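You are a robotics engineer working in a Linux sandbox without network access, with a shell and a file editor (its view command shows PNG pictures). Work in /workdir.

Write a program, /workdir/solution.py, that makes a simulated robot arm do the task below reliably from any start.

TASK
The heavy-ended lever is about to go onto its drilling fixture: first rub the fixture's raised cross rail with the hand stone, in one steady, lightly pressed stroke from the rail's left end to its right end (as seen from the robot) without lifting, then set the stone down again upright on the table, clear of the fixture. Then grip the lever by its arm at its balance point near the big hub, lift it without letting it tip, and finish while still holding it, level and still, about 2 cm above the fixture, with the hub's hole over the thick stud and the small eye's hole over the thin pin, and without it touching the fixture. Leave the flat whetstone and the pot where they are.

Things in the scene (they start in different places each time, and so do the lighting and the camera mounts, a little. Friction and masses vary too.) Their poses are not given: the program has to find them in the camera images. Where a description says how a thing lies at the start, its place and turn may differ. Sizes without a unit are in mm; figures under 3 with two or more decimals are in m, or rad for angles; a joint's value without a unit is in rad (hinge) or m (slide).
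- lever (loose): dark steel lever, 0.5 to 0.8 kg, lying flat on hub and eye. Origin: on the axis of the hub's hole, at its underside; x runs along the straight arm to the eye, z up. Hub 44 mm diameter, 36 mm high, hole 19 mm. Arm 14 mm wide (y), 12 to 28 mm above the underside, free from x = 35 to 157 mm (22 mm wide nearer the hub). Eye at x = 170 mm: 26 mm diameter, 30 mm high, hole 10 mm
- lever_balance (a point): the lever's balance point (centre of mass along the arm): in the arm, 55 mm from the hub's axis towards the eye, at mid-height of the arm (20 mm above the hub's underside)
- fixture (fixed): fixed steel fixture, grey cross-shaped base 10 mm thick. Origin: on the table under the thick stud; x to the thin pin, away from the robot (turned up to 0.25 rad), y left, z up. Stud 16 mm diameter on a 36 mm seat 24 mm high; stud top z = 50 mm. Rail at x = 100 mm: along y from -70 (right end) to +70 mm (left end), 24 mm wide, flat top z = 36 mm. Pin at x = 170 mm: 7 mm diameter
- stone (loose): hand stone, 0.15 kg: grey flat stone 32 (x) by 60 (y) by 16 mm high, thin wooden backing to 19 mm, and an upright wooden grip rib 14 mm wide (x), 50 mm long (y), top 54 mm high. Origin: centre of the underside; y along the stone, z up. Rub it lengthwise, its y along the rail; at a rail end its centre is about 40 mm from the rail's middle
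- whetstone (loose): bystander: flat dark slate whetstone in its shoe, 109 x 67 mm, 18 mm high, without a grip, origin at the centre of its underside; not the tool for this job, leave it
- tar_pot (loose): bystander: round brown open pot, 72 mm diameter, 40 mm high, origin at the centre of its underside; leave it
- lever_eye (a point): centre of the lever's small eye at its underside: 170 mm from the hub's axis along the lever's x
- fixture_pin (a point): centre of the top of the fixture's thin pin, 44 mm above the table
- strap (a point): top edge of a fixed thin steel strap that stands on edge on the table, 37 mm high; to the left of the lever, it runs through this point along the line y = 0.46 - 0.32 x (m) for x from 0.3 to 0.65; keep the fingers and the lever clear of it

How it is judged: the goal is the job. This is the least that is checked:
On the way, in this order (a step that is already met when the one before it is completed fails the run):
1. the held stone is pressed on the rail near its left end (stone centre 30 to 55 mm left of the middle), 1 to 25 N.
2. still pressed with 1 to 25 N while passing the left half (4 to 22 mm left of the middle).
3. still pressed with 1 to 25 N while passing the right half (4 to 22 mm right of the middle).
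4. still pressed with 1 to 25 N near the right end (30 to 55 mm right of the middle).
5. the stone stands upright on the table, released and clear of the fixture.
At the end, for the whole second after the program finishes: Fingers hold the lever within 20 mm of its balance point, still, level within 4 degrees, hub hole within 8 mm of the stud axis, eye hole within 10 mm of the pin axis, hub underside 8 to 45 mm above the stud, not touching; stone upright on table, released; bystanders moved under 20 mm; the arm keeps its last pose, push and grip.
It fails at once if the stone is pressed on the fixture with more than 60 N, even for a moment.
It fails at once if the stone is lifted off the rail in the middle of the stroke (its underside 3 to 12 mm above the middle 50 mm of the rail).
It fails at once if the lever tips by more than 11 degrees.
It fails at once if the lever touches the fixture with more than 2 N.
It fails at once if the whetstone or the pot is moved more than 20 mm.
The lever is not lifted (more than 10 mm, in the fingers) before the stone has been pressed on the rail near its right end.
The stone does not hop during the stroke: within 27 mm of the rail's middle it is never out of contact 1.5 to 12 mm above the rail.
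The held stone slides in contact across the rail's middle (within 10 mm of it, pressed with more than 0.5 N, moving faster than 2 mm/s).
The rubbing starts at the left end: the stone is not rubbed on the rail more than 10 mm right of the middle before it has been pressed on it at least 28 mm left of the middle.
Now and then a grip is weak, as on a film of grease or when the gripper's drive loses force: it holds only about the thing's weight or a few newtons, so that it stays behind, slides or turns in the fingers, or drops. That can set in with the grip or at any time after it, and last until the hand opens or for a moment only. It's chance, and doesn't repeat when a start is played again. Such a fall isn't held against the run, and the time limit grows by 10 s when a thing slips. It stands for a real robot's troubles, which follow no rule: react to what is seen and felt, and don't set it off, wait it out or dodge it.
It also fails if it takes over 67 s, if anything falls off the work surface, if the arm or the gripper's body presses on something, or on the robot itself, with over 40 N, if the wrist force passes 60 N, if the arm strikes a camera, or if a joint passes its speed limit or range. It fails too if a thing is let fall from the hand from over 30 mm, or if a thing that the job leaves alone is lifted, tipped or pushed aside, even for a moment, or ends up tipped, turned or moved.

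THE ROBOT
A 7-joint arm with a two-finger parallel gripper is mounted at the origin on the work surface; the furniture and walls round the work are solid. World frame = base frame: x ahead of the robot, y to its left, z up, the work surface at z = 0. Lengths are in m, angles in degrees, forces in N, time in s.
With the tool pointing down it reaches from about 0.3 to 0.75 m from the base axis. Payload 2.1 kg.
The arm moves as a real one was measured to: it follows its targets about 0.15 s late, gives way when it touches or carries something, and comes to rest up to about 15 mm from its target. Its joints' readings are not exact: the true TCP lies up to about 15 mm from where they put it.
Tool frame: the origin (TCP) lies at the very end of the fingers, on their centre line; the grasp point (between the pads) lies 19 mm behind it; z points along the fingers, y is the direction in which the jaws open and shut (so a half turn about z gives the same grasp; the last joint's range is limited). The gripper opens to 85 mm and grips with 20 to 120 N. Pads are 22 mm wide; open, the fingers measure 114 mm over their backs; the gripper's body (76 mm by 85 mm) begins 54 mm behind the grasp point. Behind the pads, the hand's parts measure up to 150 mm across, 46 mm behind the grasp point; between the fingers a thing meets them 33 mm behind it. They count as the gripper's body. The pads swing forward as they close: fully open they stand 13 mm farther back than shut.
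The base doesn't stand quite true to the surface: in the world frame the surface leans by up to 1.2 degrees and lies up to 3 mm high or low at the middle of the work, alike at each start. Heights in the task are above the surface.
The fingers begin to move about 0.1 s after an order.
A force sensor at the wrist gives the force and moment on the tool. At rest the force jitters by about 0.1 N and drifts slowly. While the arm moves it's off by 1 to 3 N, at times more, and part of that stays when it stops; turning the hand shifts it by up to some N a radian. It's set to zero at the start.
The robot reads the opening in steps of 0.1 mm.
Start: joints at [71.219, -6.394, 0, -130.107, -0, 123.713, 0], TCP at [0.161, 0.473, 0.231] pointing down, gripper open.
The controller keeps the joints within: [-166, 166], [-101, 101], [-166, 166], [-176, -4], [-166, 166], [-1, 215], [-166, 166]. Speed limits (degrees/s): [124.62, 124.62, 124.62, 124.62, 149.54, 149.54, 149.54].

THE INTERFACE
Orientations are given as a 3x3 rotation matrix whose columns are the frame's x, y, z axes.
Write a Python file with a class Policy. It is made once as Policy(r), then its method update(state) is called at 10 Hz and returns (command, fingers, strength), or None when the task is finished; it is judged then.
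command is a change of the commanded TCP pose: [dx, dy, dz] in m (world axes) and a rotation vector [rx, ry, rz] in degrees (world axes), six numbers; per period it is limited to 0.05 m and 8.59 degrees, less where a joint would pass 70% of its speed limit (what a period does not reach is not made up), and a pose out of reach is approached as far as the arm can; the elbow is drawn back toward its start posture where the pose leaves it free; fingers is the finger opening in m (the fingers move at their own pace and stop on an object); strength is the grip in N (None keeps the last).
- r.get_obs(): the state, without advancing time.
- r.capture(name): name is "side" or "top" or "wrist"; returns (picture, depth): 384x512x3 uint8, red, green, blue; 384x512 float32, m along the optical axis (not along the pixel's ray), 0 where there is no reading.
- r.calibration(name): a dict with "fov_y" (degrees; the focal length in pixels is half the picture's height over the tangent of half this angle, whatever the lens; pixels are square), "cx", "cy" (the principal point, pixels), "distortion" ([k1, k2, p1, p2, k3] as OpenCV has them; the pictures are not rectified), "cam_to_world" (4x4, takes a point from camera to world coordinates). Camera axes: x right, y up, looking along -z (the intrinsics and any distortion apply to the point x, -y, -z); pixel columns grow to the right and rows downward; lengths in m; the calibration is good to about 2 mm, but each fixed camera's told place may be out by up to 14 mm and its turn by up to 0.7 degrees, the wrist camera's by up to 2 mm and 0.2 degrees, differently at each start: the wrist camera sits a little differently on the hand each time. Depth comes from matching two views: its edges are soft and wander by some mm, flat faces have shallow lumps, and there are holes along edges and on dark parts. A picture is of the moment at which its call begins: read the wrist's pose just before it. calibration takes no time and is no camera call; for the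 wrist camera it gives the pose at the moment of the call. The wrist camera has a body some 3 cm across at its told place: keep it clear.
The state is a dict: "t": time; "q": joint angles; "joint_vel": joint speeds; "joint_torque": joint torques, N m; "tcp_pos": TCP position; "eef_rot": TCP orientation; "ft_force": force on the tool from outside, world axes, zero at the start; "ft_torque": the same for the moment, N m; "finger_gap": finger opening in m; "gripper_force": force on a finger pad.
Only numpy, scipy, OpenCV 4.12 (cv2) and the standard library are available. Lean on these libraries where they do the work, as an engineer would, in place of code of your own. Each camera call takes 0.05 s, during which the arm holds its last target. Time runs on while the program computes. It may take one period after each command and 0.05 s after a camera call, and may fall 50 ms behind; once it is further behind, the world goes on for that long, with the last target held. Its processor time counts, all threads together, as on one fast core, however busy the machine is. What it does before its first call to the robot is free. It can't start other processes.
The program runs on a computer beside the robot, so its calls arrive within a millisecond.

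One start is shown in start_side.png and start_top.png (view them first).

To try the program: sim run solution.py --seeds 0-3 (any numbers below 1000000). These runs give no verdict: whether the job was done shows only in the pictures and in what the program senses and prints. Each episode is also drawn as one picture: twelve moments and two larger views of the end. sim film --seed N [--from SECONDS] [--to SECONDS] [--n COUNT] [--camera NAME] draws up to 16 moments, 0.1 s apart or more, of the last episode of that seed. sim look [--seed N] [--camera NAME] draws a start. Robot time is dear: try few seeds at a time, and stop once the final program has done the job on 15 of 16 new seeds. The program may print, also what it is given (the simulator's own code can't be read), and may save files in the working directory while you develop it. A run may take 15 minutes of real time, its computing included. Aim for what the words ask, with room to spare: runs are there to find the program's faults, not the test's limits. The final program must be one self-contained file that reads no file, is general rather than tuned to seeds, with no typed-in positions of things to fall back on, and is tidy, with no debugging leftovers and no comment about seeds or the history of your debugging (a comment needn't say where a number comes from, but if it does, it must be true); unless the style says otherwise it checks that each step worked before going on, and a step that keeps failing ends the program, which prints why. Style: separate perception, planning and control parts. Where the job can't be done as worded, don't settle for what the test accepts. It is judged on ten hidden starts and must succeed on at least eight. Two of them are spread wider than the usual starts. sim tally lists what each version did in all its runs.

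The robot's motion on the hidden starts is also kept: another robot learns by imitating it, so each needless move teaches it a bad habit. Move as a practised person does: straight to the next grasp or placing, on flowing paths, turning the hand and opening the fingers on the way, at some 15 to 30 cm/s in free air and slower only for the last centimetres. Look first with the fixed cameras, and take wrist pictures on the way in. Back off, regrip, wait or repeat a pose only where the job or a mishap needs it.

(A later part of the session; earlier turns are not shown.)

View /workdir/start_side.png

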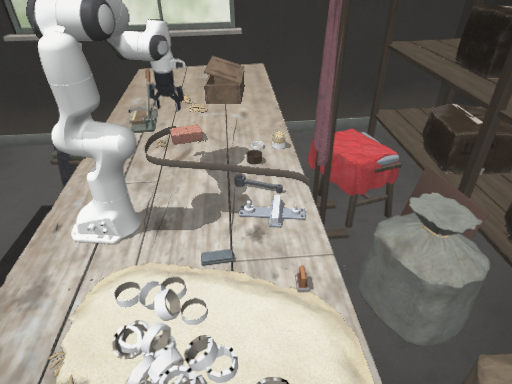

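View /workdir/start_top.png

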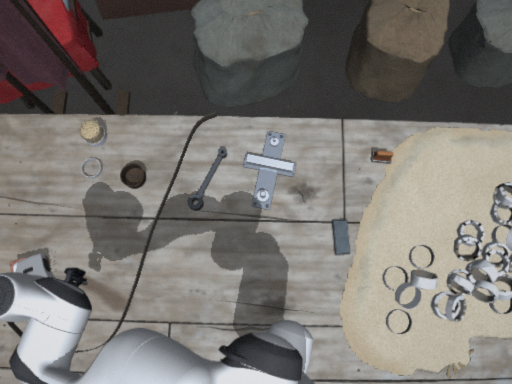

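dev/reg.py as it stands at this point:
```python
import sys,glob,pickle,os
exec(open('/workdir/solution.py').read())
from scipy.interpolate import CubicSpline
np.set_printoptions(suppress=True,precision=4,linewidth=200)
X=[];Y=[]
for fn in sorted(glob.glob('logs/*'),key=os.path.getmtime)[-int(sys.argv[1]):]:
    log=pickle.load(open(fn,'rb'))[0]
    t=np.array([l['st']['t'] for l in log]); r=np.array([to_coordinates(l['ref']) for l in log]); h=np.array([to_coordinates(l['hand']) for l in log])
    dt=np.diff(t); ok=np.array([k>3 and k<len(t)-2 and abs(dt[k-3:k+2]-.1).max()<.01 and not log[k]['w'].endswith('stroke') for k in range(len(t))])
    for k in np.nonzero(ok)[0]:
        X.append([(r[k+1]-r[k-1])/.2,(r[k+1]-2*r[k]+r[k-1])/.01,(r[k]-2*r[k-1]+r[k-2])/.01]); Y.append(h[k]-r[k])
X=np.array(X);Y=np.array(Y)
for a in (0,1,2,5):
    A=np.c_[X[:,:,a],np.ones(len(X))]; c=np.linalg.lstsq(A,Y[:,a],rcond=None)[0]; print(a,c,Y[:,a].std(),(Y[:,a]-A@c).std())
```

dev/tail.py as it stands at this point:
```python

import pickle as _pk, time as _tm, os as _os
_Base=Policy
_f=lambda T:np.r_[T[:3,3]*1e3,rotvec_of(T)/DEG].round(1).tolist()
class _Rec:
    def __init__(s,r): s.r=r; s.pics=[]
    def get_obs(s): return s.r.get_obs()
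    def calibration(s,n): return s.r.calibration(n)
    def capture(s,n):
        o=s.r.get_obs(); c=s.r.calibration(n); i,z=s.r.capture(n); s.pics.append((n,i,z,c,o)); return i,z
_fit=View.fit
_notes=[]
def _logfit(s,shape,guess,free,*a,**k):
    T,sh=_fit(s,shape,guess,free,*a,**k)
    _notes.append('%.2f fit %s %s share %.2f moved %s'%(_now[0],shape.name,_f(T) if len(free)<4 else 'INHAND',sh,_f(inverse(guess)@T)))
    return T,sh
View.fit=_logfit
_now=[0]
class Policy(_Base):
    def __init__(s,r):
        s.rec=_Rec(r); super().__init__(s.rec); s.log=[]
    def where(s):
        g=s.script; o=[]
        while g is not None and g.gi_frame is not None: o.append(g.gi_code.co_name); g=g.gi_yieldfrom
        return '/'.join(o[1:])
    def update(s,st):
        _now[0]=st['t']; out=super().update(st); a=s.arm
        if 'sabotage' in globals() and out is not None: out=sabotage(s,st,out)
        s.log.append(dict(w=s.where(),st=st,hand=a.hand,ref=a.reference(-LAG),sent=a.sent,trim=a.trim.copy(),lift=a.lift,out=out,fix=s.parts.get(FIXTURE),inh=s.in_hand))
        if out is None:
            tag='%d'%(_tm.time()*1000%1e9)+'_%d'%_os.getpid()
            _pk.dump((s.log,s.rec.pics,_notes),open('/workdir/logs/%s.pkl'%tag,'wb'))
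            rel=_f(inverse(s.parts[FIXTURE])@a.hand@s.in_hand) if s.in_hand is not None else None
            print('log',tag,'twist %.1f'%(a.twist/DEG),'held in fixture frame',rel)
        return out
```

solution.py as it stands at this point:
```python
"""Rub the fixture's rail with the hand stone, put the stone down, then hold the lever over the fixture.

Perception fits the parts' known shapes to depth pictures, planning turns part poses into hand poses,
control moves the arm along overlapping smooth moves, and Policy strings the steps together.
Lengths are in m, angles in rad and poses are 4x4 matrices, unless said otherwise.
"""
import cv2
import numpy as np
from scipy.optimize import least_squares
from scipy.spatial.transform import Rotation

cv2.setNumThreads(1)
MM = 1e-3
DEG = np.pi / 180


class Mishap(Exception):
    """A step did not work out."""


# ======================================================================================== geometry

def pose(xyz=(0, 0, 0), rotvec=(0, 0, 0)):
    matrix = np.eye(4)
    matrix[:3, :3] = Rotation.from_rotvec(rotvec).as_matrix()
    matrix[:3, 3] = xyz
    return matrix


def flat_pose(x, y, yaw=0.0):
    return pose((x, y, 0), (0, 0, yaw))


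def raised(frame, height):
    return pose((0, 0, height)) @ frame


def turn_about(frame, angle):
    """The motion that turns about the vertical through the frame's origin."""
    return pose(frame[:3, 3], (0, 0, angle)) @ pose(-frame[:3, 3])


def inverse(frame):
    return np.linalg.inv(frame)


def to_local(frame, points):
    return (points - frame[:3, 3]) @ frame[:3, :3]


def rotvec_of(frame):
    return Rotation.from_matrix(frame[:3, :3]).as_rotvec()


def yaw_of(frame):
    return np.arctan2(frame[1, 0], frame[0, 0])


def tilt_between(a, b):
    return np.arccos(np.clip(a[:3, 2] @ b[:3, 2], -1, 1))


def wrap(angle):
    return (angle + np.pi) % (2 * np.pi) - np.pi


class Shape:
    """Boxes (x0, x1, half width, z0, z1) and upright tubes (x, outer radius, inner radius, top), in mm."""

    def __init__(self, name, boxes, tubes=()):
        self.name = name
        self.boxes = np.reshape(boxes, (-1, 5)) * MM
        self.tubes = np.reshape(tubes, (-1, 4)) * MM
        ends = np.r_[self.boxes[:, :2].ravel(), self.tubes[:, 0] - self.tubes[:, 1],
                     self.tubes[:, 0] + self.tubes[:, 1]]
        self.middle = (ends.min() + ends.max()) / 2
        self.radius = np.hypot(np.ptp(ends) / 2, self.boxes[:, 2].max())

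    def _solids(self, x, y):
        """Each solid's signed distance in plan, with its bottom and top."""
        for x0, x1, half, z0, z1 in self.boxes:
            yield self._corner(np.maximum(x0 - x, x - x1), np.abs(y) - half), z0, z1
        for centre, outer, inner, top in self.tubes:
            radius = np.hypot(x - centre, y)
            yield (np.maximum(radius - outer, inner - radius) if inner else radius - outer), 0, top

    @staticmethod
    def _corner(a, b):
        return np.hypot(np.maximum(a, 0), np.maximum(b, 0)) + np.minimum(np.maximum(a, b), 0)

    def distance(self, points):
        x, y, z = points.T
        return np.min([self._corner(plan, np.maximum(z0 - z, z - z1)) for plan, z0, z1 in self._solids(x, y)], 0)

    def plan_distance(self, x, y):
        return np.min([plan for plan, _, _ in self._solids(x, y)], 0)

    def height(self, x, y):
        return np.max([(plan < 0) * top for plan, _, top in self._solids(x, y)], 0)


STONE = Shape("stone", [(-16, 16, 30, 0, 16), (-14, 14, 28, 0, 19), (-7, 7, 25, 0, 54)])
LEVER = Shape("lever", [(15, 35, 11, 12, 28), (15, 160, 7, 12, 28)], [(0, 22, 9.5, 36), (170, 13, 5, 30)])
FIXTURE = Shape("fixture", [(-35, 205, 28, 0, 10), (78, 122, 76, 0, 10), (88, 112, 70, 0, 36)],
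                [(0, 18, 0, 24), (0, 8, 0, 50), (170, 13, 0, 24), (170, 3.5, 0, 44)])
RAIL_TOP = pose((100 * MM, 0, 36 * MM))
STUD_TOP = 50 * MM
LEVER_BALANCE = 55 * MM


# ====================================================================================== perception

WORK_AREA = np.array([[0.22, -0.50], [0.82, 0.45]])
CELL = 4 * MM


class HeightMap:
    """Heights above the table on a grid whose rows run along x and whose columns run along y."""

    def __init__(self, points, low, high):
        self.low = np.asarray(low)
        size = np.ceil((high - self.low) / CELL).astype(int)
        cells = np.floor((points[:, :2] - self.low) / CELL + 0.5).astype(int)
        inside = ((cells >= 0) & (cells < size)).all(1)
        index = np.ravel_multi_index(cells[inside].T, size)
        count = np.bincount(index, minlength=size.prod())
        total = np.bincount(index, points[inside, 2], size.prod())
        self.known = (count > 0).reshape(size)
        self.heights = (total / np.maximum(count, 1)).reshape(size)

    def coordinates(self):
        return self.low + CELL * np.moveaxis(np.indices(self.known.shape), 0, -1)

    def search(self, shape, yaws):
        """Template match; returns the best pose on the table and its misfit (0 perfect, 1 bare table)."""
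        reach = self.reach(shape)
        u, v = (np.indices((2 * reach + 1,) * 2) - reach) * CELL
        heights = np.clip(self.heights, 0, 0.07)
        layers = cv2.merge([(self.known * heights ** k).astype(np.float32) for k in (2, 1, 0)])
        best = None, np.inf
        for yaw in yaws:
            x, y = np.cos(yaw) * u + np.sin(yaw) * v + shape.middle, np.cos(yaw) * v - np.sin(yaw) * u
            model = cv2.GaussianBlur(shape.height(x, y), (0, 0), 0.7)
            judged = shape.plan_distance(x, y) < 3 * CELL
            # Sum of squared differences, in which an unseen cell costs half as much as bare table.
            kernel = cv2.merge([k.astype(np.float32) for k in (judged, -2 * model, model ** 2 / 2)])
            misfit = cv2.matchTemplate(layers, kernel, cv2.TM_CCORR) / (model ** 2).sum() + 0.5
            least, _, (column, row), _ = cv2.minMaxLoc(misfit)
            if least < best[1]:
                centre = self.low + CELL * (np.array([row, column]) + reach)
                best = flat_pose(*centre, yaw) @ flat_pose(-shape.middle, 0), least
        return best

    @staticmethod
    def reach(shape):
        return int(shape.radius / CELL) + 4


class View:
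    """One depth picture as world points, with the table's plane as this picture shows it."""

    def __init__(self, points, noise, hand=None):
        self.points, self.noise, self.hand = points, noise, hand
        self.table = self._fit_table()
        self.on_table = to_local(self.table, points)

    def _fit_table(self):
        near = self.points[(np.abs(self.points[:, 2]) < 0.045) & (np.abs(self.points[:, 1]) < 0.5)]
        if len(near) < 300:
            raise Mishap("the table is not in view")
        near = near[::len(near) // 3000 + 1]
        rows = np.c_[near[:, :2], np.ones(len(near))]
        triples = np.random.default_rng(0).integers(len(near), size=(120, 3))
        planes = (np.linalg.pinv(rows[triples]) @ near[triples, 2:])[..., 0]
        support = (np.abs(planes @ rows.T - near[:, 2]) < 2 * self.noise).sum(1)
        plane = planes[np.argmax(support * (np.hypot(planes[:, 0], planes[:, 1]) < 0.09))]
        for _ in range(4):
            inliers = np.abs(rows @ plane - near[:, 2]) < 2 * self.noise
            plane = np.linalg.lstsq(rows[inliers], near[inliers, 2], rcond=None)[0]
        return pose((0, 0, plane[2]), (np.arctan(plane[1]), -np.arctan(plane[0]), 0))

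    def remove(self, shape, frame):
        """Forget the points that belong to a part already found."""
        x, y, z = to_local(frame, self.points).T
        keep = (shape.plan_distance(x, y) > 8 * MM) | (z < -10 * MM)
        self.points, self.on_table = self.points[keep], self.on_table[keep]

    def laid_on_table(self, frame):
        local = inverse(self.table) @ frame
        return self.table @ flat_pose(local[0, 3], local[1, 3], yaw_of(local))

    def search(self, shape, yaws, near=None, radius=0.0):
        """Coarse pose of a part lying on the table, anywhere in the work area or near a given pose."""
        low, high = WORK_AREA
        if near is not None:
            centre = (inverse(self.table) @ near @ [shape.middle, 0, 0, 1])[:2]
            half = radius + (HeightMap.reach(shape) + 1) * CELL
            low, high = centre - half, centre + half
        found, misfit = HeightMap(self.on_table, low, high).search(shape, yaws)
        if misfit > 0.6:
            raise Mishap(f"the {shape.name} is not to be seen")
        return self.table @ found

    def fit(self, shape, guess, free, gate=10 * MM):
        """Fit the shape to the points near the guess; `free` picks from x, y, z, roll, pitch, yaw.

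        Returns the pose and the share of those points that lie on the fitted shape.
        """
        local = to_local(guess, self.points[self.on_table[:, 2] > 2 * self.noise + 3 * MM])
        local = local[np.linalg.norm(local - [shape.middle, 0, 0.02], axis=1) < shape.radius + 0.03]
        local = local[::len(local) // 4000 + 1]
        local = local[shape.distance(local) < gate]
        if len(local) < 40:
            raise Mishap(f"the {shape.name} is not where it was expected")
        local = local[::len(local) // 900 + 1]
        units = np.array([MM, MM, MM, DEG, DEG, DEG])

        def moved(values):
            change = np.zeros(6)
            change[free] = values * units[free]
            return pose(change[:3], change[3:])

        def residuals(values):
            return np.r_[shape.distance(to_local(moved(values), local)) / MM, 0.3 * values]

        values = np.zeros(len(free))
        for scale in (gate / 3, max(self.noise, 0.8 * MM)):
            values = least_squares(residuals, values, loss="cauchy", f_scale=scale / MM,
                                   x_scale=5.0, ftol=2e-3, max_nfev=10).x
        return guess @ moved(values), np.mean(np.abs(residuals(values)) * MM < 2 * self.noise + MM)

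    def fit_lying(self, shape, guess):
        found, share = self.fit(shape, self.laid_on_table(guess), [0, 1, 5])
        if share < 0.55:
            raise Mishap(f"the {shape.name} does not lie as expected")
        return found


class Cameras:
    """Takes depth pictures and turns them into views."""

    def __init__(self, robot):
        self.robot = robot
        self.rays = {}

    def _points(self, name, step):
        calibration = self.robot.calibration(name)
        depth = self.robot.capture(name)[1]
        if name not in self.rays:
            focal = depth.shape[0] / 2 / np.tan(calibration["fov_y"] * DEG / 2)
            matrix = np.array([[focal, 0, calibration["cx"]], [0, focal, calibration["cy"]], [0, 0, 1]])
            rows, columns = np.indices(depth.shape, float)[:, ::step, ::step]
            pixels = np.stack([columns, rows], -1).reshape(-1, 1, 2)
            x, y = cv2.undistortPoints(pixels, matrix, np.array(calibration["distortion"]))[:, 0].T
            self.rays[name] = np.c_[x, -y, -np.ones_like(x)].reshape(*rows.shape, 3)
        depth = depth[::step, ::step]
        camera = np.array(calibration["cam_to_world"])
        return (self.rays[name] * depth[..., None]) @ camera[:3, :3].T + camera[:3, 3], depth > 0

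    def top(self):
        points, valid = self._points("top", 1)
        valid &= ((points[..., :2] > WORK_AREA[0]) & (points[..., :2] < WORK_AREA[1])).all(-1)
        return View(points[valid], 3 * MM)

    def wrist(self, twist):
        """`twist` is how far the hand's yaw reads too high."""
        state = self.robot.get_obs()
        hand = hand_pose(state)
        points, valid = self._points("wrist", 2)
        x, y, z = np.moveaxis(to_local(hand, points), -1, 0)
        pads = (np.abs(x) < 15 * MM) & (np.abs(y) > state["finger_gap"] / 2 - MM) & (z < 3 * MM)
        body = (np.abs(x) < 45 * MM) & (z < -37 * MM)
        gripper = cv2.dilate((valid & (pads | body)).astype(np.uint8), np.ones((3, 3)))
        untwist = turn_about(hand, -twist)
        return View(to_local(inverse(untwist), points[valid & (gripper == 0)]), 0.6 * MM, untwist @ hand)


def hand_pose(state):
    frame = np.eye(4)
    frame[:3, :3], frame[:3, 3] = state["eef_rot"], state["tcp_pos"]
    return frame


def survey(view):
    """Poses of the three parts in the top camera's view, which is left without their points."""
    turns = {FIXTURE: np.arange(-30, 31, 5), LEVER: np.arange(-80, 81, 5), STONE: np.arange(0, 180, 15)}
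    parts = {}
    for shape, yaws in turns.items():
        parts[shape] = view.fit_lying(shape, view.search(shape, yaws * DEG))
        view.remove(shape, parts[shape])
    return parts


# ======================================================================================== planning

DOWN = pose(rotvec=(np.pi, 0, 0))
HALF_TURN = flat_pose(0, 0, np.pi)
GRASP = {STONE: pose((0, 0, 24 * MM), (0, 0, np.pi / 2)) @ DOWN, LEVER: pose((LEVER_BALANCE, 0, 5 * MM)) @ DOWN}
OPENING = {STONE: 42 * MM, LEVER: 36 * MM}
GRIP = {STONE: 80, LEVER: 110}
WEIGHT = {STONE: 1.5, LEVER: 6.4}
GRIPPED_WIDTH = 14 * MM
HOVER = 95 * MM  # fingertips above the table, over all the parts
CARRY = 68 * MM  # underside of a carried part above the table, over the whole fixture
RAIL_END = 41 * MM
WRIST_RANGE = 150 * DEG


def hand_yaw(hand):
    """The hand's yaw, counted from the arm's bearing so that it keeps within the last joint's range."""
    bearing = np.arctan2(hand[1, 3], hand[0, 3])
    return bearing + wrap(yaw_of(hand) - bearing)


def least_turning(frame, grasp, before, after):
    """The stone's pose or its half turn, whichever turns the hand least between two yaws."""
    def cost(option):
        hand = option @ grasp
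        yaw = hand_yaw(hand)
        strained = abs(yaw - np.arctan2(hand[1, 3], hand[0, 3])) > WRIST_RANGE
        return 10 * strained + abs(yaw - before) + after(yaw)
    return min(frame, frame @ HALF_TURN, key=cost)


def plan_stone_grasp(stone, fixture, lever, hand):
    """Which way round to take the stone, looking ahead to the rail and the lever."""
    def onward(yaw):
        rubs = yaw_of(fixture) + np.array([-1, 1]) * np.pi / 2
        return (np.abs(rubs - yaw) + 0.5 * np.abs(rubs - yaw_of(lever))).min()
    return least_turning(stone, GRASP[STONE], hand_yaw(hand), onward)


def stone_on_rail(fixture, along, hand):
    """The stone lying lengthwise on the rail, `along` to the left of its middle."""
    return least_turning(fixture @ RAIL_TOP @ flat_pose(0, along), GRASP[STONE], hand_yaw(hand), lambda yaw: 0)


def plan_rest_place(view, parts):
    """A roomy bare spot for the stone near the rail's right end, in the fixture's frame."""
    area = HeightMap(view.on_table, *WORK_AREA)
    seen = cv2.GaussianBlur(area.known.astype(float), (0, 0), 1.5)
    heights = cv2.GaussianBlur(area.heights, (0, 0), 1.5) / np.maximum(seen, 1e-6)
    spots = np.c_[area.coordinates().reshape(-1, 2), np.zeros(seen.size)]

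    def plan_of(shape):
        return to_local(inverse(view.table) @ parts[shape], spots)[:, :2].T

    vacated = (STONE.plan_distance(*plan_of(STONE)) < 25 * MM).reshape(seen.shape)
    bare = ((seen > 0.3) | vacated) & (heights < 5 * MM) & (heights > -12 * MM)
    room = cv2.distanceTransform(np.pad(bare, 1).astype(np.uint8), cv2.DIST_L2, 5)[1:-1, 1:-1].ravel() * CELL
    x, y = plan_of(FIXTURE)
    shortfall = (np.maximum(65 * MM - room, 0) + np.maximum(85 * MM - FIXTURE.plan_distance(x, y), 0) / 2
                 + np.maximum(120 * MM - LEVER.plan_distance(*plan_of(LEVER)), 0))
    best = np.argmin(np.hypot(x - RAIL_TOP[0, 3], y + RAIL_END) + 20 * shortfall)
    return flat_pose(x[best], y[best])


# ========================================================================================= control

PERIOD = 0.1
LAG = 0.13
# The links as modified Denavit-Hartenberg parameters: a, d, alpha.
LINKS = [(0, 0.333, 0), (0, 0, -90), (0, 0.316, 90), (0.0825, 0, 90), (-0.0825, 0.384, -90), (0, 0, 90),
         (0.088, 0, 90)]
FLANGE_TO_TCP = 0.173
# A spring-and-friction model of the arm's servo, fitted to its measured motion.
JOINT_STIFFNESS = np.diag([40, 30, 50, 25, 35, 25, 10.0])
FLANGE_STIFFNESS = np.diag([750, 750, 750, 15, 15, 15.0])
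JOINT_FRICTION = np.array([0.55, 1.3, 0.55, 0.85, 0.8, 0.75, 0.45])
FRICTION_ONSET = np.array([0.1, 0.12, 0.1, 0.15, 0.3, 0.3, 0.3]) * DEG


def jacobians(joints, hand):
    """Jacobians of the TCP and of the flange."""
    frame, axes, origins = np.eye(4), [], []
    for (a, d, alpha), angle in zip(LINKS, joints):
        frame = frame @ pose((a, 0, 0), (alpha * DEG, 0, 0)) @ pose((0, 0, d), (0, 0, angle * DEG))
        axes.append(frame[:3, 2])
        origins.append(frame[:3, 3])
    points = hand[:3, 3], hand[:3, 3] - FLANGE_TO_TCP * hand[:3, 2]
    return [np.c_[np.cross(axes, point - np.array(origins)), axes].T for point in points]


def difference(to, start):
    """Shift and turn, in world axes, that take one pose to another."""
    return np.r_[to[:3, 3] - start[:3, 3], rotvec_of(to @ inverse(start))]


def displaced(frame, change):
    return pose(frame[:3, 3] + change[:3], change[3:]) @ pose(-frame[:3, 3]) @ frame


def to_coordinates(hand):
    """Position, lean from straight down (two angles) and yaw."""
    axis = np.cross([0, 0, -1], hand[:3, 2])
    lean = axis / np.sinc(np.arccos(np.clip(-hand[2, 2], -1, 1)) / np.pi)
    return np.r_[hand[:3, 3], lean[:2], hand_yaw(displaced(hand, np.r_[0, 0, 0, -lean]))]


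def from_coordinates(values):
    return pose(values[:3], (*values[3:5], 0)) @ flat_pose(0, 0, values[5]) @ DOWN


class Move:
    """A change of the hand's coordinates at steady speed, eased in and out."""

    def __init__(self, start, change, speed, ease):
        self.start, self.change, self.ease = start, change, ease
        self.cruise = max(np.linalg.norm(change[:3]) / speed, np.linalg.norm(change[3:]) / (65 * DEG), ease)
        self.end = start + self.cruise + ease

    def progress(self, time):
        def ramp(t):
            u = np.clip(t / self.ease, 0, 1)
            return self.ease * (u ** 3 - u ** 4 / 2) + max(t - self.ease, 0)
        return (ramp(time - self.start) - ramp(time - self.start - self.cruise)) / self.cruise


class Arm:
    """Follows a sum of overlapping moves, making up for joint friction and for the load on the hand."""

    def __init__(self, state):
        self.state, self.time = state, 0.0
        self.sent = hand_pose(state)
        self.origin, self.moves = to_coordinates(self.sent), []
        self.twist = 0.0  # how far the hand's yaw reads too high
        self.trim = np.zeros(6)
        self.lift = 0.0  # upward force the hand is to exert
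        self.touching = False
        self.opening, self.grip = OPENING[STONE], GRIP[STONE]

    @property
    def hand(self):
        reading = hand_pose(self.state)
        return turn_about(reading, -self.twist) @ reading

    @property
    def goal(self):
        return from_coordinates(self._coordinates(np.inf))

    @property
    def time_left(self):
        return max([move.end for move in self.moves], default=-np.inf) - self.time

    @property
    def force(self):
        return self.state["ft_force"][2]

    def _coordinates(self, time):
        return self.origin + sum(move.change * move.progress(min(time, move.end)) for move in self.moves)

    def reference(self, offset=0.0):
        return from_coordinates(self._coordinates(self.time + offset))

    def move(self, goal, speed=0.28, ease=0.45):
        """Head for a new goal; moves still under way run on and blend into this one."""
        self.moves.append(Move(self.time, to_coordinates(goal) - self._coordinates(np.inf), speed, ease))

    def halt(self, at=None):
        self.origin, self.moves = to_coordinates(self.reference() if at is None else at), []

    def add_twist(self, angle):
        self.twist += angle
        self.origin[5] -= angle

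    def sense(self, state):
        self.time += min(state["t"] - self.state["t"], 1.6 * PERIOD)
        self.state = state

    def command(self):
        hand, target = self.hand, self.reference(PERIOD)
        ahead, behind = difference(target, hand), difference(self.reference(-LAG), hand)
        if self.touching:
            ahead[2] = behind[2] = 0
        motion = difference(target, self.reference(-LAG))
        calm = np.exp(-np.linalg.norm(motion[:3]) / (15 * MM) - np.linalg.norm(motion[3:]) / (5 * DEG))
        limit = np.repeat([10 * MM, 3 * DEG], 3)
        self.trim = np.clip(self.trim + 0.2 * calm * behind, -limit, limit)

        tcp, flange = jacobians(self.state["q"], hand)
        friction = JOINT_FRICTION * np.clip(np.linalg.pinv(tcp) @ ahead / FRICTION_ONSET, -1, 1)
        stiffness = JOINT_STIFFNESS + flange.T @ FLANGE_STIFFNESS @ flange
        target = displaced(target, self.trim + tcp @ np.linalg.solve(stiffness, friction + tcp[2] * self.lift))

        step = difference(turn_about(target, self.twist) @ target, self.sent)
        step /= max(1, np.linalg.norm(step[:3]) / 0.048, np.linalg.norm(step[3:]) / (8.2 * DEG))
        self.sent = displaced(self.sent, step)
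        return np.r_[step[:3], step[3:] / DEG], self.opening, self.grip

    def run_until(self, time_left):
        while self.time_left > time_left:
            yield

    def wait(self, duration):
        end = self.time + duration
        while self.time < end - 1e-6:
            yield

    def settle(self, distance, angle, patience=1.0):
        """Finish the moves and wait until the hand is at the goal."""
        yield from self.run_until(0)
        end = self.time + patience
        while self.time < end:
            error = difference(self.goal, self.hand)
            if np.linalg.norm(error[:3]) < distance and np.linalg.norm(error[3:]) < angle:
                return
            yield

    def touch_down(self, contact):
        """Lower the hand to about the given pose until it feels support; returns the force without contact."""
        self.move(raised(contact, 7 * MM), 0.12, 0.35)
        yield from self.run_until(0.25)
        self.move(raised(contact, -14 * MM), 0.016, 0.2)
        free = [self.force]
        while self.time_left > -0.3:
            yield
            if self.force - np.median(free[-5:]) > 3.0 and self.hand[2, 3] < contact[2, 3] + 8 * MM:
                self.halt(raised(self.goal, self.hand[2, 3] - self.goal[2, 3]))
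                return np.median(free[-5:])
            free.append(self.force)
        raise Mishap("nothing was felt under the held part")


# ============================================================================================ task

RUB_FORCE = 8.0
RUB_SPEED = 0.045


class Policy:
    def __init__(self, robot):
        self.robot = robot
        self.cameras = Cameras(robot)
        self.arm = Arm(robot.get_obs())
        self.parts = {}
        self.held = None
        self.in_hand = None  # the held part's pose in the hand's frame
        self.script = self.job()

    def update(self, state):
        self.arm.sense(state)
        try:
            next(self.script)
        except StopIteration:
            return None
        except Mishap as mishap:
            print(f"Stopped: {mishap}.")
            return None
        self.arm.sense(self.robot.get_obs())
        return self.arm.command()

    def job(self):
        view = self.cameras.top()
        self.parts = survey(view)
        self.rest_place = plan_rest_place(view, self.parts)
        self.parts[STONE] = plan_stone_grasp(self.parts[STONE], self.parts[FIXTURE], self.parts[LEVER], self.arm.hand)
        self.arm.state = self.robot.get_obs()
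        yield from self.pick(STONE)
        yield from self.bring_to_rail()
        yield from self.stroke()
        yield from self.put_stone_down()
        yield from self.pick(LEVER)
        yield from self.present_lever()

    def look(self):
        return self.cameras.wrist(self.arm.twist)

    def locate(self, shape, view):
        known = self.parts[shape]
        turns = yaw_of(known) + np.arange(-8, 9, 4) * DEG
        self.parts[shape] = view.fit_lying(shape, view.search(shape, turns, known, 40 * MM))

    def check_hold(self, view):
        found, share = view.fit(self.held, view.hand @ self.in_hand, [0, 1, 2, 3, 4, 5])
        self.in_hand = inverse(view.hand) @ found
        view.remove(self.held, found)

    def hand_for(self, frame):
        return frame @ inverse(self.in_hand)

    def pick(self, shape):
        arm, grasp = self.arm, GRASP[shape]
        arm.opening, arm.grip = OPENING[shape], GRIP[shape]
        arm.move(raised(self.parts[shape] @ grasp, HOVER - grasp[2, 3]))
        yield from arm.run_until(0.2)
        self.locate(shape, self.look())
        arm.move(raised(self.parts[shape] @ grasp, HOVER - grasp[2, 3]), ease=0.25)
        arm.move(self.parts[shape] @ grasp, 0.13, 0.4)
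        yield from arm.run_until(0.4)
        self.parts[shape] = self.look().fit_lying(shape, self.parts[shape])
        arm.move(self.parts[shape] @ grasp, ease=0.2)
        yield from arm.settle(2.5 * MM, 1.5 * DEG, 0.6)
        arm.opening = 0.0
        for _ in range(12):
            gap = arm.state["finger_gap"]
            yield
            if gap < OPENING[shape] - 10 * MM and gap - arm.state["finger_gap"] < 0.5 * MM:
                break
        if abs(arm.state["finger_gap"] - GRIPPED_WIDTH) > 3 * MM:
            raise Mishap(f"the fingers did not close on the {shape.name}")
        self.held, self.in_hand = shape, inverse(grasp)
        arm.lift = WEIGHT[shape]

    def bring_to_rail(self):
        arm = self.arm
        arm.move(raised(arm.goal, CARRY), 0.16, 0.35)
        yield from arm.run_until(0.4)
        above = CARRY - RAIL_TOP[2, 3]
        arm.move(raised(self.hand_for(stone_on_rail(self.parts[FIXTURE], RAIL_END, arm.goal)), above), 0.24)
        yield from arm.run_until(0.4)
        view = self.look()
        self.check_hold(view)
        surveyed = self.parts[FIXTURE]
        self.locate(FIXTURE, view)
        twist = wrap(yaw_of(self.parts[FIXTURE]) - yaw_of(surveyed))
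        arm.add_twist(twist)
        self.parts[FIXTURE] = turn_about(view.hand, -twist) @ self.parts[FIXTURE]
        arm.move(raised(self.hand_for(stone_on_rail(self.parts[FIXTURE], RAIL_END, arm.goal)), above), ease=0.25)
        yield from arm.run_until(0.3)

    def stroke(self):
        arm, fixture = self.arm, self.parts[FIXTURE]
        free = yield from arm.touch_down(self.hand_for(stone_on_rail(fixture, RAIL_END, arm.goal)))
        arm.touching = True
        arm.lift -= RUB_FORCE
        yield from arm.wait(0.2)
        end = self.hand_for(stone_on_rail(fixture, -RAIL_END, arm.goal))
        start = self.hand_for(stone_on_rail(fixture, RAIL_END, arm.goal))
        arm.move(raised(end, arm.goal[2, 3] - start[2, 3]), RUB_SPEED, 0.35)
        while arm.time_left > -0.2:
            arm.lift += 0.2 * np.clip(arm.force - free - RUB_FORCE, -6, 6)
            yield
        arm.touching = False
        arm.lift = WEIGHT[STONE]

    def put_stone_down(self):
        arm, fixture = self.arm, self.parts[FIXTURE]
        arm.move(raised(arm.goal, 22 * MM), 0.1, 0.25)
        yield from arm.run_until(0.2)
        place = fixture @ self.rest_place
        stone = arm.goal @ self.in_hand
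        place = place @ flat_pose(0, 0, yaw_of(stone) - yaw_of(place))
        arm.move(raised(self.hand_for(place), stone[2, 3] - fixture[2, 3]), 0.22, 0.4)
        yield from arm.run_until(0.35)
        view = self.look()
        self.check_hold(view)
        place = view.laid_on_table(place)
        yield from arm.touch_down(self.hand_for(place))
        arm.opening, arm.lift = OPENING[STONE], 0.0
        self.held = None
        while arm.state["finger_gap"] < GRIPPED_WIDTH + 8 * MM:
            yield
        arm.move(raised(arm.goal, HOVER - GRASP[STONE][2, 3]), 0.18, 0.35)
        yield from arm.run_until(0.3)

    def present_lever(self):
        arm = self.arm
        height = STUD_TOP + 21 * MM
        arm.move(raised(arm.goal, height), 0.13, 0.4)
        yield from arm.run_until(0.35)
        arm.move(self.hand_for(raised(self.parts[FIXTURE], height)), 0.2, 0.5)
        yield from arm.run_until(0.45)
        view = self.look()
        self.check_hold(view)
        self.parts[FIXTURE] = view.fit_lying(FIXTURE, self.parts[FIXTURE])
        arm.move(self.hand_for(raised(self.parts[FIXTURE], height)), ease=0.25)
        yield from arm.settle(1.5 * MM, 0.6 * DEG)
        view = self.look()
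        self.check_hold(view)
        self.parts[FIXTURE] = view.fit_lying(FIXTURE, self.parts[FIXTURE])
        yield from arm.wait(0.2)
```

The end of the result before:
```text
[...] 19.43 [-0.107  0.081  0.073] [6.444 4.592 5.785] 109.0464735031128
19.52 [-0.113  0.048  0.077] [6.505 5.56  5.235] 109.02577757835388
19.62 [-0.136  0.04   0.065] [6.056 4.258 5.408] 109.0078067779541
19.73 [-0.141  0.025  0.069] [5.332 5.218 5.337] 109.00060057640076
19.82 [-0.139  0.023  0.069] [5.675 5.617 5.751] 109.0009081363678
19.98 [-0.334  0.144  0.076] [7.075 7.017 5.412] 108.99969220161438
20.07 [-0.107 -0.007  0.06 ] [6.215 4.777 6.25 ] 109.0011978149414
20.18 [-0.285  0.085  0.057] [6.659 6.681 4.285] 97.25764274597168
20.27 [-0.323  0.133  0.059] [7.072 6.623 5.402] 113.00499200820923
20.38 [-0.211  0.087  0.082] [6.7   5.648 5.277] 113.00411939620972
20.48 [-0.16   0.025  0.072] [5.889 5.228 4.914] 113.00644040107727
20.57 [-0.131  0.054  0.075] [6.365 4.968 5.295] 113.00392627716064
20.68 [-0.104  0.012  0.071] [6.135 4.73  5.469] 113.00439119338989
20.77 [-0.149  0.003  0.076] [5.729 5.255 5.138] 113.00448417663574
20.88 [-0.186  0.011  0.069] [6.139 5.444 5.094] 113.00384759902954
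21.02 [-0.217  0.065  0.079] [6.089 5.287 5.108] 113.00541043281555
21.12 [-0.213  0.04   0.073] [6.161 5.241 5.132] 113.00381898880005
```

```bash
cd /workdir; python3 - <<'E'
s=open('solution.py').read()
def rep(a,b,n=1):
    global s
    assert s.count(a)>=1,a
    s=s.replace(a,b)
rep('import cv2\n','import copy\n\nimport cv2\n')
# perception
rep('''    def remove(self, shape, frame):
        """Forget the points that belong to a part already found."""
        x, y, z = to_local(frame, self.points).T
        keep = (shape.plan_distance(x, y) > 8 * MM) | (z < -10 * MM)
        self.points, self.on_table = self.points[keep], self.on_table[keep]
''','''    def without(self, shape, frame):
        """This view less the points of a part already found."""
        local = to_local(frame, self.points)
        near = shape.near(local)
        keep = ~near
        keep[near] = shape.distance(local[near]) > 3 * self.noise + 2 * MM
        rest = copy.copy(self)
        rest.points, rest.on_table = self.points[keep], self.on_table[keep]
        return rest
''')
rep('''    def distance(self, points):''','''    def near(self, points):
        return np.linalg.norm(points - [self.middle, 0, 0.02], axis=1) < self.radius + 0.03

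    def distance(self, points):''')
rep('''        local = local[np.linalg.norm(local - [shape.middle, 0, 0.02], axis=1) < shape.radius + 0.03]
''','''        local = local[shape.near(local)]
''')
rep('''    def search(self, shape, yaws, near=None, radius=0.0):
        """Coarse pose of a part lying on the table, anywhere in the work area or near a given pose."""''',
'''    def search(self, shape, yaws, near=None, radius=0.0, level=0.0):
        """Coarse pose of a part lying at a level above the table, in the work area or near a given pose."""''')
rep('HeightMap(self.on_table, low, high).search','HeightMap(self.on_table - [0, 0, level], low, high).search')
rep('return self.table @ found\n','return self.table @ raised(found, level)\n')
rep('''            raise Mishap(f"the {shape.name} does not lie as expected")
        return found
''','''            raise Mishap(f"the {shape.name} does not lie as expected")
        return found

    def fit_loose(self, shape, guess):
        found, share = self.fit(shape, guess, [0, 1, 2, 3, 4, 5])
        if share < 0.75:
            raise Mishap(f"the {shape.name} is not where it was expected")
        return found

    def find_fallen(self, shape, near):
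        """A part that came down near a given pose, on the table or on the fixture, level or leaning."""
        options = []
        for level in (0, 12 * MM, 24 * MM, 36 * MM):
            try:
                guess = self.search(shape, yaw_of(near) + np.arange(-90, 90, 9) * DEG, near, 90 * MM, level)
                options.append(self.fit_loose(shape, self.fit(shape, guess, [0, 1, 2, 3, 4, 5], 20 * MM)[0]))
            except Mishap:
                continue
        options = [option for option in options if tilt_between(option, self.table) < 35 * DEG]
        if not options:
            raise Mishap(f"the {shape.name} is not to be seen the right way up")
        above = self.points[self.on_table[:, 2] > 5 * MM]
        return max(options, key=lambda option: np.sum(np.abs(shape.distance(to_local(option, above))) < 1.5 * MM))
''')
rep('''in the top camera's view, which is left without their points."""''','''in the top camera's view."""''')
rep("LEVER: np.arange(-80, 81, 5)","LEVER: np.arange(-180, 180, 6)")
rep('        view.remove(shape, parts[shape])\n','        view = view.without(shape, parts[shape])\n')
# planning
rep('''OPENING = {STONE: 42 * MM, LEVER: 36 * MM}
GRIP = {STONE: 80, LEVER: 110}''','''OPENING = 38 * MM
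GRIP = {STONE: 80, LEVER: 100}''')
rep('GRIPPED_WIDTH = 14 * MM\n','GRIPPED_GAP = 8 * MM, 17 * MM  # readings with the pads on the rib or on the lever\'s arm\n')
rep('CARRY = 68 * MM  # underside of a carried part above the table, over the whole fixture','CARRY = 63 * MM  # underside of the carried stone above the table, over the whole fixture\nPRESENTED = pose((0, 0, STUD_TOP + 21 * MM))  # the lever\'s last pose, in the fixture\'s frame')
rep('area = HeightMap(view.on_table, *WORK_AREA)','area = HeightMap(view.without(STONE, parts[STONE]).on_table, *WORK_AREA)')
rep('''def plan_rest_place''','''def place_on_rail(stone, fixture):
    """How far left of the rail's middle the stone lies, or None if it is not lengthwise on the rail."""
    local = inverse(fixture @ RAIL_TOP) @ stone
    x, y, z = local[:3, 3]
    lengthwise = abs(local[1, 1]) > np.cos(20 * DEG)
    return y if lengthwise and abs(x) < 12 * MM and abs(y) < 70 * MM and abs(z) < 6 * MM else None


def is_put_away(stone, fixture):
    x, y, z = (inverse(fixture) @ stone)[:3, 3]
    return tilt_between(stone, fixture) < 5 * DEG and abs(z) < 6 * MM and FIXTURE.plan_distance(x, y) > 60 * MM


def plan_rest_place''')
# control
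rep('LAG = 0.13\n','LAG = 0.13\nTURN_LEAD = 0.07  # the hand\'s turning lags this much more\nINERTIA = 0.007  # the hand\'s overshoot per unit of deceleration, s^2\n')
rep('''/ self.cruise

''','''/ self.cruise

    def cut_short(self, time):
        """Start easing out at the given time."""
        share = min((time - self.start) / self.cruise, 1)
        self.change, self.cruise = self.change * share, self.cruise * share
        self.end = self.start + self.cruise + self.ease

''')
rep('OPENING[STONE], GRIP[STONE]','OPENING, GRIP[STONE]')
rep('''    def halt(self, at=None):
        self.origin, self.moves = to_coordinates(self.reference() if at is None else at), []
''','''    def brake(self):
        for move in self.moves:
            move.cut_short(self.time + PERIOD / 2)

    def halt(self, at):
        self.origin, self.moves = to_coordinates(at), []
''')
rep('''        hand, target = self.hand, self.reference(PERIOD)
        ahead, behind = difference(target, hand), difference(self.reference(-LAG), hand)
        if self.touching:
            ahead[2] = behind[2] = 0
        motion = difference(target, self.reference(-LAG))
''','''        hand, next_pose, due = self.hand, self.reference(PERIOD), self.reference(-LAG)
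        ahead, behind, motion = difference(next_pose, hand), difference(due, hand), difference(next_pose, due)
        if self.touching:
            ahead[2] = behind[2] = 0
''')
rep('''        target = displaced(target, self.trim + tcp @ np.linalg.solve(stiffness, friction + tcp[2] * self.lift))
''','''        give = tcp @ np.linalg.solve(stiffness, friction + tcp[2] * self.lift)

        before, now, after, lead = (self._coordinates(self.time + t) for t in (-PERIOD, 0, PERIOD, PERIOD + TURN_LEAD))
        position = (after + INERTIA * (before - 2 * now + after) / PERIOD ** 2)[:3]
        target = displaced(from_coordinates(np.r_[position, lead[3:]]), self.trim + give)
''')
rep('self.trim + 0.2 * calm','self.trim + 0.16 * calm')
rep('[0.1, 0.12, 0.1, 0.15, 0.3, 0.3, 0.3]','[0.15, 0.14, 0.15, 0.18, 0.35, 0.35, 0.35]')
rep('[0.55, 1.3, 0.55, 0.85, 0.8, 0.75, 0.45]','[0.5, 1.25, 0.45, 0.8, 0.8, 0.75, 0.45]')
s=s[:s.index('    def touch_down')]+'''    def touch_down(self, contact):
        """Lower the hand to about the given pose until it feels support; returns the force without contact."""
        self.move(raised(contact, min(7 * MM, self.goal[2, 3] - contact[2, 3])), 0.12, 0.4)
        creeping, free = False, [self.force]
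        while self.time_left > -0.3:
            if not creeping and self.time_left < 0.25:
                self.move(raised(contact, -14 * MM), 0.016, 0.2)
                creeping = True
            yield
            close = self.hand[2, 3] < contact[2, 3] + 6 * MM
            if self.force - np.median(free[-5:]) > (3 if close else 7):
                self.halt(raised(self.goal, self.hand[2, 3] - self.goal[2, 3]))
                return np.median(free[-5:])
            free.append(self.force)
        raise Mishap("nothing was felt under the held part")

    def close_fingers(self, grip):
        self.opening, self.grip = 0.0, grip
        for _ in range(10):
            gap = self.state["finger_gap"]
            yield
            stopped = gap < OPENING - 5 * MM and gap - self.state["finger_gap"] < 0.5 * MM
            if stopped or self.state["gripper_force"] > 0.9 * grip:
                return

    def open_fingers(self):
        self.opening, self.lift, self.touching = OPENING, 0.0, False
        for _ in range(10):
            if self.state["finger_gap"] > GRIPPED_GAP[1] + 5 * MM:
                return
            yield
        raise Mishap("the fingers do not open")


# ============================================================================================ task

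RUB_FORCE = 8.0
RUB_SPEED = 0.045
ATTEMPTS = 4


class Hold:
    """What is known about the part in the fingers."""

    def __init__(self, shape, in_hand):
        self.shape, self.in_hand = shape, in_hand
        self.supported = True  # the part rests on the table or on the rail
        self.trusted = True  # no slip has been reported yet
        self.weak_periods = 0

    def feel(self, state):
        """The mishap that the fingers report, if any."""
        if state["finger_gap"] < GRIPPED_GAP[0]:
            self.supported = True
            return Mishap(f"the {self.shape.name} has left the fingers")
        self.weak_periods = self.weak_periods + 1 if state["gripper_force"] < 0.4 * GRIP[self.shape] else 0
        if self.trusted and self.weak_periods >= 2:
            return Mishap(f"the grip on the {self.shape.name} has lost its force")
        return None

    def see(self, view):
        """Measure the part's pose in the hand; returns how far it has shifted and turned there."""
        previous = self.in_hand
        self.in_hand = inverse(view.hand) @ view.fit_loose(self.shape, view.hand @ previous)
        return self.slip_from(previous)

    def slip_from(self, in_hand):
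        gripped = GRASP[self.shape][:, 3]
        shift = np.linalg.norm((self.in_hand - in_hand) @ gripped)
        return shift, tilt_between(self.in_hand, in_hand)

    def require_seated(self):
        shift, turn = self.slip_from(inverse(GRASP[self.shape]))
        if shift > 10 * MM or turn > 6 * DEG:
            raise Mishap(f"the {self.shape.name} has slid in the fingers")

    def hand_for(self, frame):
        return frame @ inverse(self.in_hand)


class Policy:
    def __init__(self, robot):
        self.robot = robot
        self.cameras = Cameras(robot)
        self.arm = Arm(robot.get_obs())
        self.parts = {}  # where each part was last seen
        self.rest_place = None
        self.refuges = []  # where the held part can be put down if it slips
        self.hold = None
        self.twist_known = self.stroke_begun = False
        self.script = self.job()

    def update(self, state):
        self.arm.sense(state)
        felt = self.hold and self.hold.feel(state)
        try:
            if felt:
                self.script.throw(felt)
            else:
                next(self.script)
        except StopIteration:
            return None
        except Mishap as mishap:
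            print(f"Giving up: {mishap}.")
            return None
        self.arm.sense(self.robot.get_obs())
        return self.arm.command()

    def job(self):
        yield from self.attempt(self.look_over_table)
        yield from self.attempt(self.rub_rail, STONE)
        yield from self.attempt(self.put_stone_away, STONE)
        yield from self.attempt(self.present_lever, LEVER)
        print("Done: the rail is rubbed and the lever is held over the fixture.")

    def attempt(self, step, shape=None):
        for count in range(ATTEMPTS):
            try:
                if count and shape:
                    yield from self.recover(shape)
                yield from step()
                return
            except Mishap as mishap:
                reason = f"{step.__name__.replace('_', ' ')}: {mishap}"
                print(f"{self.arm.state['t']:.1f} s, {reason}.")
        raise Mishap(f"{ATTEMPTS} tries failed, the last at {reason}")

    # ---------------------------------------------------------------------------------------- steps

    def look_over_table(self):
        view = self.cameras.top()
        self.parts = survey(view)
        self.rest_place = plan_rest_place(view, self.parts)
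        yield

    def rub_rail(self):
        yield from self.pick(STONE)
        along = place_on_rail(self.parts[STONE], self.parts[FIXTURE])
        if along is not None and (self.stroke_begun or abs(along - RAIL_END) < 7 * MM):
            yield from self.stroke(self.unloaded_force - WEIGHT[STONE])
            return
        yield from self.lift(CARRY)
        yield from self.bring_to_rail()
        free_force = yield from self.lower_onto(stone_on_rail(self.parts[FIXTURE], RAIL_END, self.arm.goal))
        self.hold.require_seated()
        yield from self.stroke(free_force)

    def put_stone_away(self):
        arm, fixture = self.arm, self.parts[FIXTURE]
        if not self.hold and not is_put_away(self.parts[STONE], fixture):
            yield from self.pick(STONE)
        if self.hold:
            place = fixture @ self.rest_place
            place = place @ flat_pose(0, 0, yaw_of(self.parts[STONE]) - yaw_of(place))
            self.refuges = [place]
            yield from self.lift(CARRY)
            arm.move(self.hold.hand_for(place @ pose((0, 0, CARRY))), 0.22)
            yield from arm.run_until(0.4)
            view = self.look()
            self.hold.see(view)
            yield from self.lower_onto(view.laid_on_table(place))
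            yield from self.let_go()
        arm.move(self.hover_over(STONE, arm.goal), 0.18, 0.4)
        yield from arm.run_until(0.45)
        self.parts[STONE] = self.look().fit_loose(STONE, self.parts[STONE])
        if not is_put_away(self.parts[STONE], fixture):
            raise Mishap("the stone does not stand clear on the table")
        yield

    def present_lever(self):
        arm = self.arm
        yield from self.pick(LEVER)
        yield from self.lift(PRESENTED[2, 3])
        arm.move(self.hold.hand_for(self.parts[FIXTURE] @ PRESENTED), 0.2, 0.55)
        yield from arm.run_until(0.55)
        for looks in range(8):
            view = self.look()
            shift, turn = self.hold.see(view)
            self.hold.require_seated()
            lever = view.hand @ self.hold.in_hand
            self.parts[FIXTURE] = view.without(LEVER, lever).fit_lying(FIXTURE, self.parts[FIXTURE])
            wanted = self.parts[FIXTURE] @ PRESENTED
            if looks and shift < 0.8 * MM and turn < 0.8 * DEG and is_lined_up(lever, wanted):
                return
            arm.move(self.hold.hand_for(wanted), ease=0.3)
            yield from arm.settle(1.5 * MM, 0.6 * DEG, still=True)
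        raise Mishap("the lever does not come to rest over the fixture")

    # ---------------------------------------------------------------------------------------- skills

    def look(self):
        return self.cameras.wrist(self.arm.twist)

    def hover_over(self, shape, hand):
        return raised(hand, self.parts[shape][2, 3] + HOVER - hand[2, 3])

    def pick(self, shape):
        arm, grasp, parts = self.arm, GRASP[shape], self.parts
        if shape is STONE:
            parts[STONE] = plan_stone_grasp(parts[STONE], parts[FIXTURE], parts[LEVER], arm.goal)
        offset = difference(parts[shape] @ grasp, arm.goal)
        if np.linalg.norm(offset[:2]) > 15 * MM or np.linalg.norm(offset[3:]) > 15 * DEG:
            arm.move(self.hover_over(shape, parts[shape] @ grasp))
            yield from arm.run_until(0.2)
            parts[shape] = self.sight(shape)
            arm.move(self.hover_over(shape, parts[shape] @ grasp), ease=0.3)
        arm.move(parts[shape] @ grasp, 0.14, 0.5)
        force, corrected = arm.force, False
        while arm.time_left > 0:
            if not corrected and arm.time_left < 0.6:
                parts[shape] = self.sight(shape)
                arm.move(parts[shape] @ grasp, ease=0.2)
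                corrected = True
            if arm.force - force > 12:
                arm.halt(arm.hand)
                raise Mishap(f"the fingers met something on the way to the {shape.name}")
            yield
        yield from arm.settle(3 * MM, 1.5 * DEG, 0.6)
        self.unloaded_force = arm.force
        yield from arm.close_fingers(GRIP[shape])
        if not GRIPPED_GAP[0] < arm.state["finger_gap"] < GRIPPED_GAP[1]:
            raise Mishap(f"the fingers did not close on the {shape.name}")
        self.hold = Hold(shape, inverse(grasp))
        self.hold.see(self.look_past_fixture())
        self.hold.require_seated()
        self.refuges = [parts[shape]]

    def look_past_fixture(self):
        return self.look().without(FIXTURE, self.parts[FIXTURE])

    def sight(self, shape):
        """A fresh pose of a part at rest, from the wrist camera."""
        known = self.parts[shape]
        view = self.look()
        if abs((inverse(view.table) @ known)[2, 3]) > 25 * MM or shape in self.fallen:
            return view.without(FIXTURE, self.parts[FIXTURE]).fit_loose(shape, known)
        return view.locate(shape, known)

    def lift(self, height):
        """Raise the held part, level, to a height above the table, and see that it comes along."""
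        arm, hold, shape = self.arm, self.hold, self.hold.shape
        lying = inverse(self.parts[FIXTURE]) @ arm.goal @ hold.in_hand
        rise = max(height - lying[2, 3], 15 * MM)
        hold.supported, arm.touching, arm.lift = False, False, WEIGHT[shape]
        arm.move(raised(arm.goal, rise), 0.14, 0.4)
        yield from arm.run_until(0.4)
        if rise > 40 * MM:
            shift, turn = hold.see(self.look_past_fixture())
            if shift > 3 * MM or turn > 3 * DEG:
                raise Mishap(f"the {shape.name} slips as it is lifted")

    def bring_to_rail(self):
        arm, hold = self.arm, self.hold

        def above_left_end():
            start = stone_on_rail(self.parts[FIXTURE], RAIL_END, arm.goal)
            return hold.hand_for(raised(start, CARRY - RAIL_TOP[2, 3]))

        arm.move(above_left_end(), 0.24, 0.5)
        yield from arm.run_until(0.5)
        view = self.look()
        hold.see(view)
        fixture = view.without(STONE, view.hand @ hold.in_hand).locate(FIXTURE, self.parts[FIXTURE])
        if not self.twist_known:
            twist = wrap(yaw_of(fixture) - yaw_of(self.parts[FIXTURE]))
            fixture = turn_about(view.hand, -twist) @ fixture
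            arm.add_twist(twist)
            self.twist_known = True
        self.parts[FIXTURE] = fixture
        self.refuges.append(stone_on_rail(fixture, RAIL_END, arm.goal))
        arm.move(above_left_end(), ease=0.3)
        yield from arm.run_until(0.35)

    def stroke(self, free_force):
        """Press the stone on the rail and draw it from where it lies to the right end."""
        arm, hold, fixture = self.arm, self.hold, self.parts[FIXTURE]
        rail = fixture @ RAIL_TOP
        arm.touching, arm.lift = True, WEIGHT[STONE] - RUB_FORCE
        height = arm.hand[2, 3]

        def press():
            nonlocal height
            force = arm.force - free_force
            arm.lift = np.clip(arm.lift + 0.2 * np.clip(force - RUB_FORCE, -6, 6), -2 * RUB_FORCE, 0)
            if height - arm.hand[2, 3] > 2.5 * MM:
                raise Mishap("the fingers slide down the stone's rib")
            height += 0.1 * (arm.hand[2, 3] - height)
            return force

        for _ in range(15):
            yield
            if press() > RUB_FORCE / 2:
                break
        else:
            raise Mishap("the stone does not press on the rail")
        self.stroke_begun = True
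        end = hold.hand_for(stone_on_rail(fixture, -RAIL_END, arm.goal))
        arm.move(raised(end, (inverse(rail) @ arm.goal @ hold.in_hand)[2, 3]), RUB_SPEED, 0.35)
        while arm.time_left > -0.15:
            yield
            press()
        view = self.look_past_fixture()
        shift, turn = hold.see(view)
        self.parts[STONE] = view.hand @ hold.in_hand
        along = place_on_rail(self.parts[STONE], fixture)
        if along is None or along > 7 * MM - RAIL_END:
            raise Mishap("the stone has not reached the rail's right end")
        if shift > 4 * MM or turn > 4 * DEG:
            raise Mishap("the stone has slid in the fingers")

    def lower_onto(self, place):
        self.refuges = [place]
        free_force = yield from self.arm.touch_down(self.hold.hand_for(place))
        self.hold.supported = True
        return free_force

    def let_go(self):
        if self.hold:
            self.parts[self.hold.shape] = self.arm.hand @ self.hold.in_hand
        self.hold = None
        yield from self.arm.open_fingers()

    def recover(self, shape):
        """Put down a slipping part, open the hand and find the part again."""
        arm, hold = self.arm, self.hold
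        arm.brake()
        if hold and not hold.supported:
            hold.trusted = False
            yield from self.put_back()
        yield from self.let_go()
        yield from arm.settle(3 * MM, 2 * DEG, 0.4)
        self.fallen.add(shape)
        try:
            self.parts[shape] = self.look_past_fixture().fit_loose(shape, self.parts[shape])
            if np.linalg.norm(difference(self.parts[shape] @ GRASP[shape], arm.hand)[:2]) < 12 * MM:
                return
        except Mishap:
            pass
        arm.move(raised(arm.goal, max(self.parts[FIXTURE][2, 3] + HOVER + 35 * MM - arm.goal[2, 3], 0)), 0.2)
        yield from arm.run_until(0)
        self.parts[shape] = self.look_past_fixture().find_fallen(shape, self.parts[shape])

    def put_back(self):
        arm, hold = self.arm, self.hold
        part = arm.goal @ hold.in_hand
        place = min(self.refuges, key=lambda refuge: np.linalg.norm(refuge[:2, 3] - part[:2, 3]))
        if np.linalg.norm(place[:2, 3] - part[:2, 3]) > 10 * MM:
            height = max(part[2, 3], self.parts[FIXTURE][2, 3] + CARRY)
            arm.move(hold.hand_for(raised(place, height - place[2, 3])), 0.2, 0.5)
            yield from arm.run_until(0.3)
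        yield from self.lower_onto(place)
'''
rep('''    def fit_loose(self''','''    def locate(self, shape, known):
        """A part on the table within a few centimetres and degrees of a known pose."""
        return self.fit_lying(shape, self.search(shape, yaw_of(known) + np.arange(-8, 9, 4) * DEG, known, 40 * MM))

    def fit_loose(self''')
rep('''def plan_rest_place''','''def is_lined_up(lever, wanted):
    local = inverse(wanted) @ lever
    holes = np.array([[x, 0, 0, 1] for x in LEVER.tubes[:, 0]]).T
    return np.abs(local @ holes - holes).max() < 3.5 * MM and tilt_between(lever, wanted) < 1.5 * DEG


def plan_rest_place''')
rep('''    def settle(self, distance, angle, patience=1.0):
        """Finish the moves and wait until the hand is at the goal."""
        yield from self.run_until(0)
        end = self.time + patience
        while self.time < end:
            error = difference(self.goal, self.hand)
            if np.linalg.norm(error[:3]) < distance and np.linalg.norm(error[3:]) < angle:
                return
            yield
''','''    def settle(self, distance, angle, patience=1.0, still=False):
        """Finish the moves and give the hand some time to arrive at the goal."""
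        yield from self.run_until(0)
        end = self.time + patience
        while self.time < end:
            error = difference(self.goal, self.hand)
            arrived = np.linalg.norm(error[:3]) < distance and np.linalg.norm(error[3:]) < angle
            if arrived and not (still and np.abs(self.state["joint_vel"]).max() > 1.0):
                return
            yield
''')
rep('''        self.hold = None
        self.twist_known''','''        self.fallen = set()  # parts that may no longer lie flat on the table
        self.hold = None
        self.unloaded_force = 0.0
        self.twist_known''')
rep('''        view = self.look()
        if abs((inverse(view.table) @ known)[2, 3]) > 25 * MM or shape in self.fallen:
            return view.without(FIXTURE, self.parts[FIXTURE]).fit_loose(shape, known)
        return view.locate(shape, known)
''','''        if shape in self.fallen:
            return self.look_past_fixture().fit_loose(shape, known)
        return self.look().locate(shape, known)
''')
open('solution.py','w').write(s)
t=open('dev/tail.py').read()
t=t.replace("inh=s.in_hand","inh=s.hold and s.hold.in_hand").replace("@s.in_hand) if s.in_hand is not None","@s.hold.in_hand) if s.hold")
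open('dev/tail.py','w').write(t)
E
cat > dev/go.sh <<'E'
#!/bin/bash
cd /workdir; cat solution.py dev/tail.py $2 > dev/run.py; sim run dev/run.py --seeds $1
E
chmod +x dev/go.sh; dev/go.sh 1-4; python3 dev/reg.py 4
```

```text
seed 1: ran (23.34 s, 0.39 s of it while the program computed)
  peaks (forces smoothed over 0.04 s; joint_speed as a share of its limit): {'wrist_N': 8.35, 'joint_speed': 0.59}
  printed:
    Done: the rail is rubbed and the lever is held over the fixture.
    log 215562667_1285 twist 2.3 held in fixture frame [0.9, -0.8, 71.2, 0.3, -0.3, 0.2]
seed 2: ran (21.37 s, 0.32 s of it while the program computed)
  peaks (forces smoothed over 0.04 s; joint_speed as a share of its limit): {'wrist_N': 7.93, 'joint_speed': 0.58}
  printed:
    Done: the rail is rubbed and the lever is held over the fixture.
    log 215568378_1286 twist 2.6 held in fixture frame [0.6, -1.3, 72.4, 0.0, -0.1, 0.3]
seed 3: ran (22.98 s, 0.33 s of it while the program computed)
  peaks (forces smoothed over 0.04 s; joint_speed as a share of its limit): {'wrist_N': 8.47, 'joint_speed': 0.6}
  printed:
    Done: the rail is rubbed and the lever is held over the fixture.
    log 215563336_1287 twist 2.6 held in fixture frame [1.7, -0.0, 72.1, 0.1, -0.4, -0.5]
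seed 4: ran (22.0 s, 0.35 s of it while the program computed)
  peaks (forces smoothed over 0.04 s; joint_speed as a share of its limit): {'wrist_N': 8.17, 'joint_speed': 0.64}
  printed:
    Done: the rail is rubbed and the lever is held over the fixture.
    log 215566244_1288 twist 3.5 held in fixture frame [0.4, -0.5, 71.5, -0.2, -0.4, -0.2]
seed 1 drawn, picture: /workdir/pics/film_14_1.png
seed 2 drawn, picture: /workdir/pics/film_14_2.png
seed 3 drawn, picture: /workdir/pics/film_14_3.png
seed 4 drawn, picture: /workdir/pics/film_14_4.png
4 run
0 [-0.0323 -0.0063  0.0114  0.0013] 0.0039066307012680206 0.0031742822715514767
1 [-0.0044  0.0012 -0.0004 -0.0001] 0.0017274972523636844 0.0015866904801360396
2 [-0.0249 -0.002   0.0015 -0.0002] 0.002049809240238731 0.0019290036217125867
5 [ 0.005   0.0027  0.0037 -0.0013] 0.006765223365098104 0.004093751457605935
```

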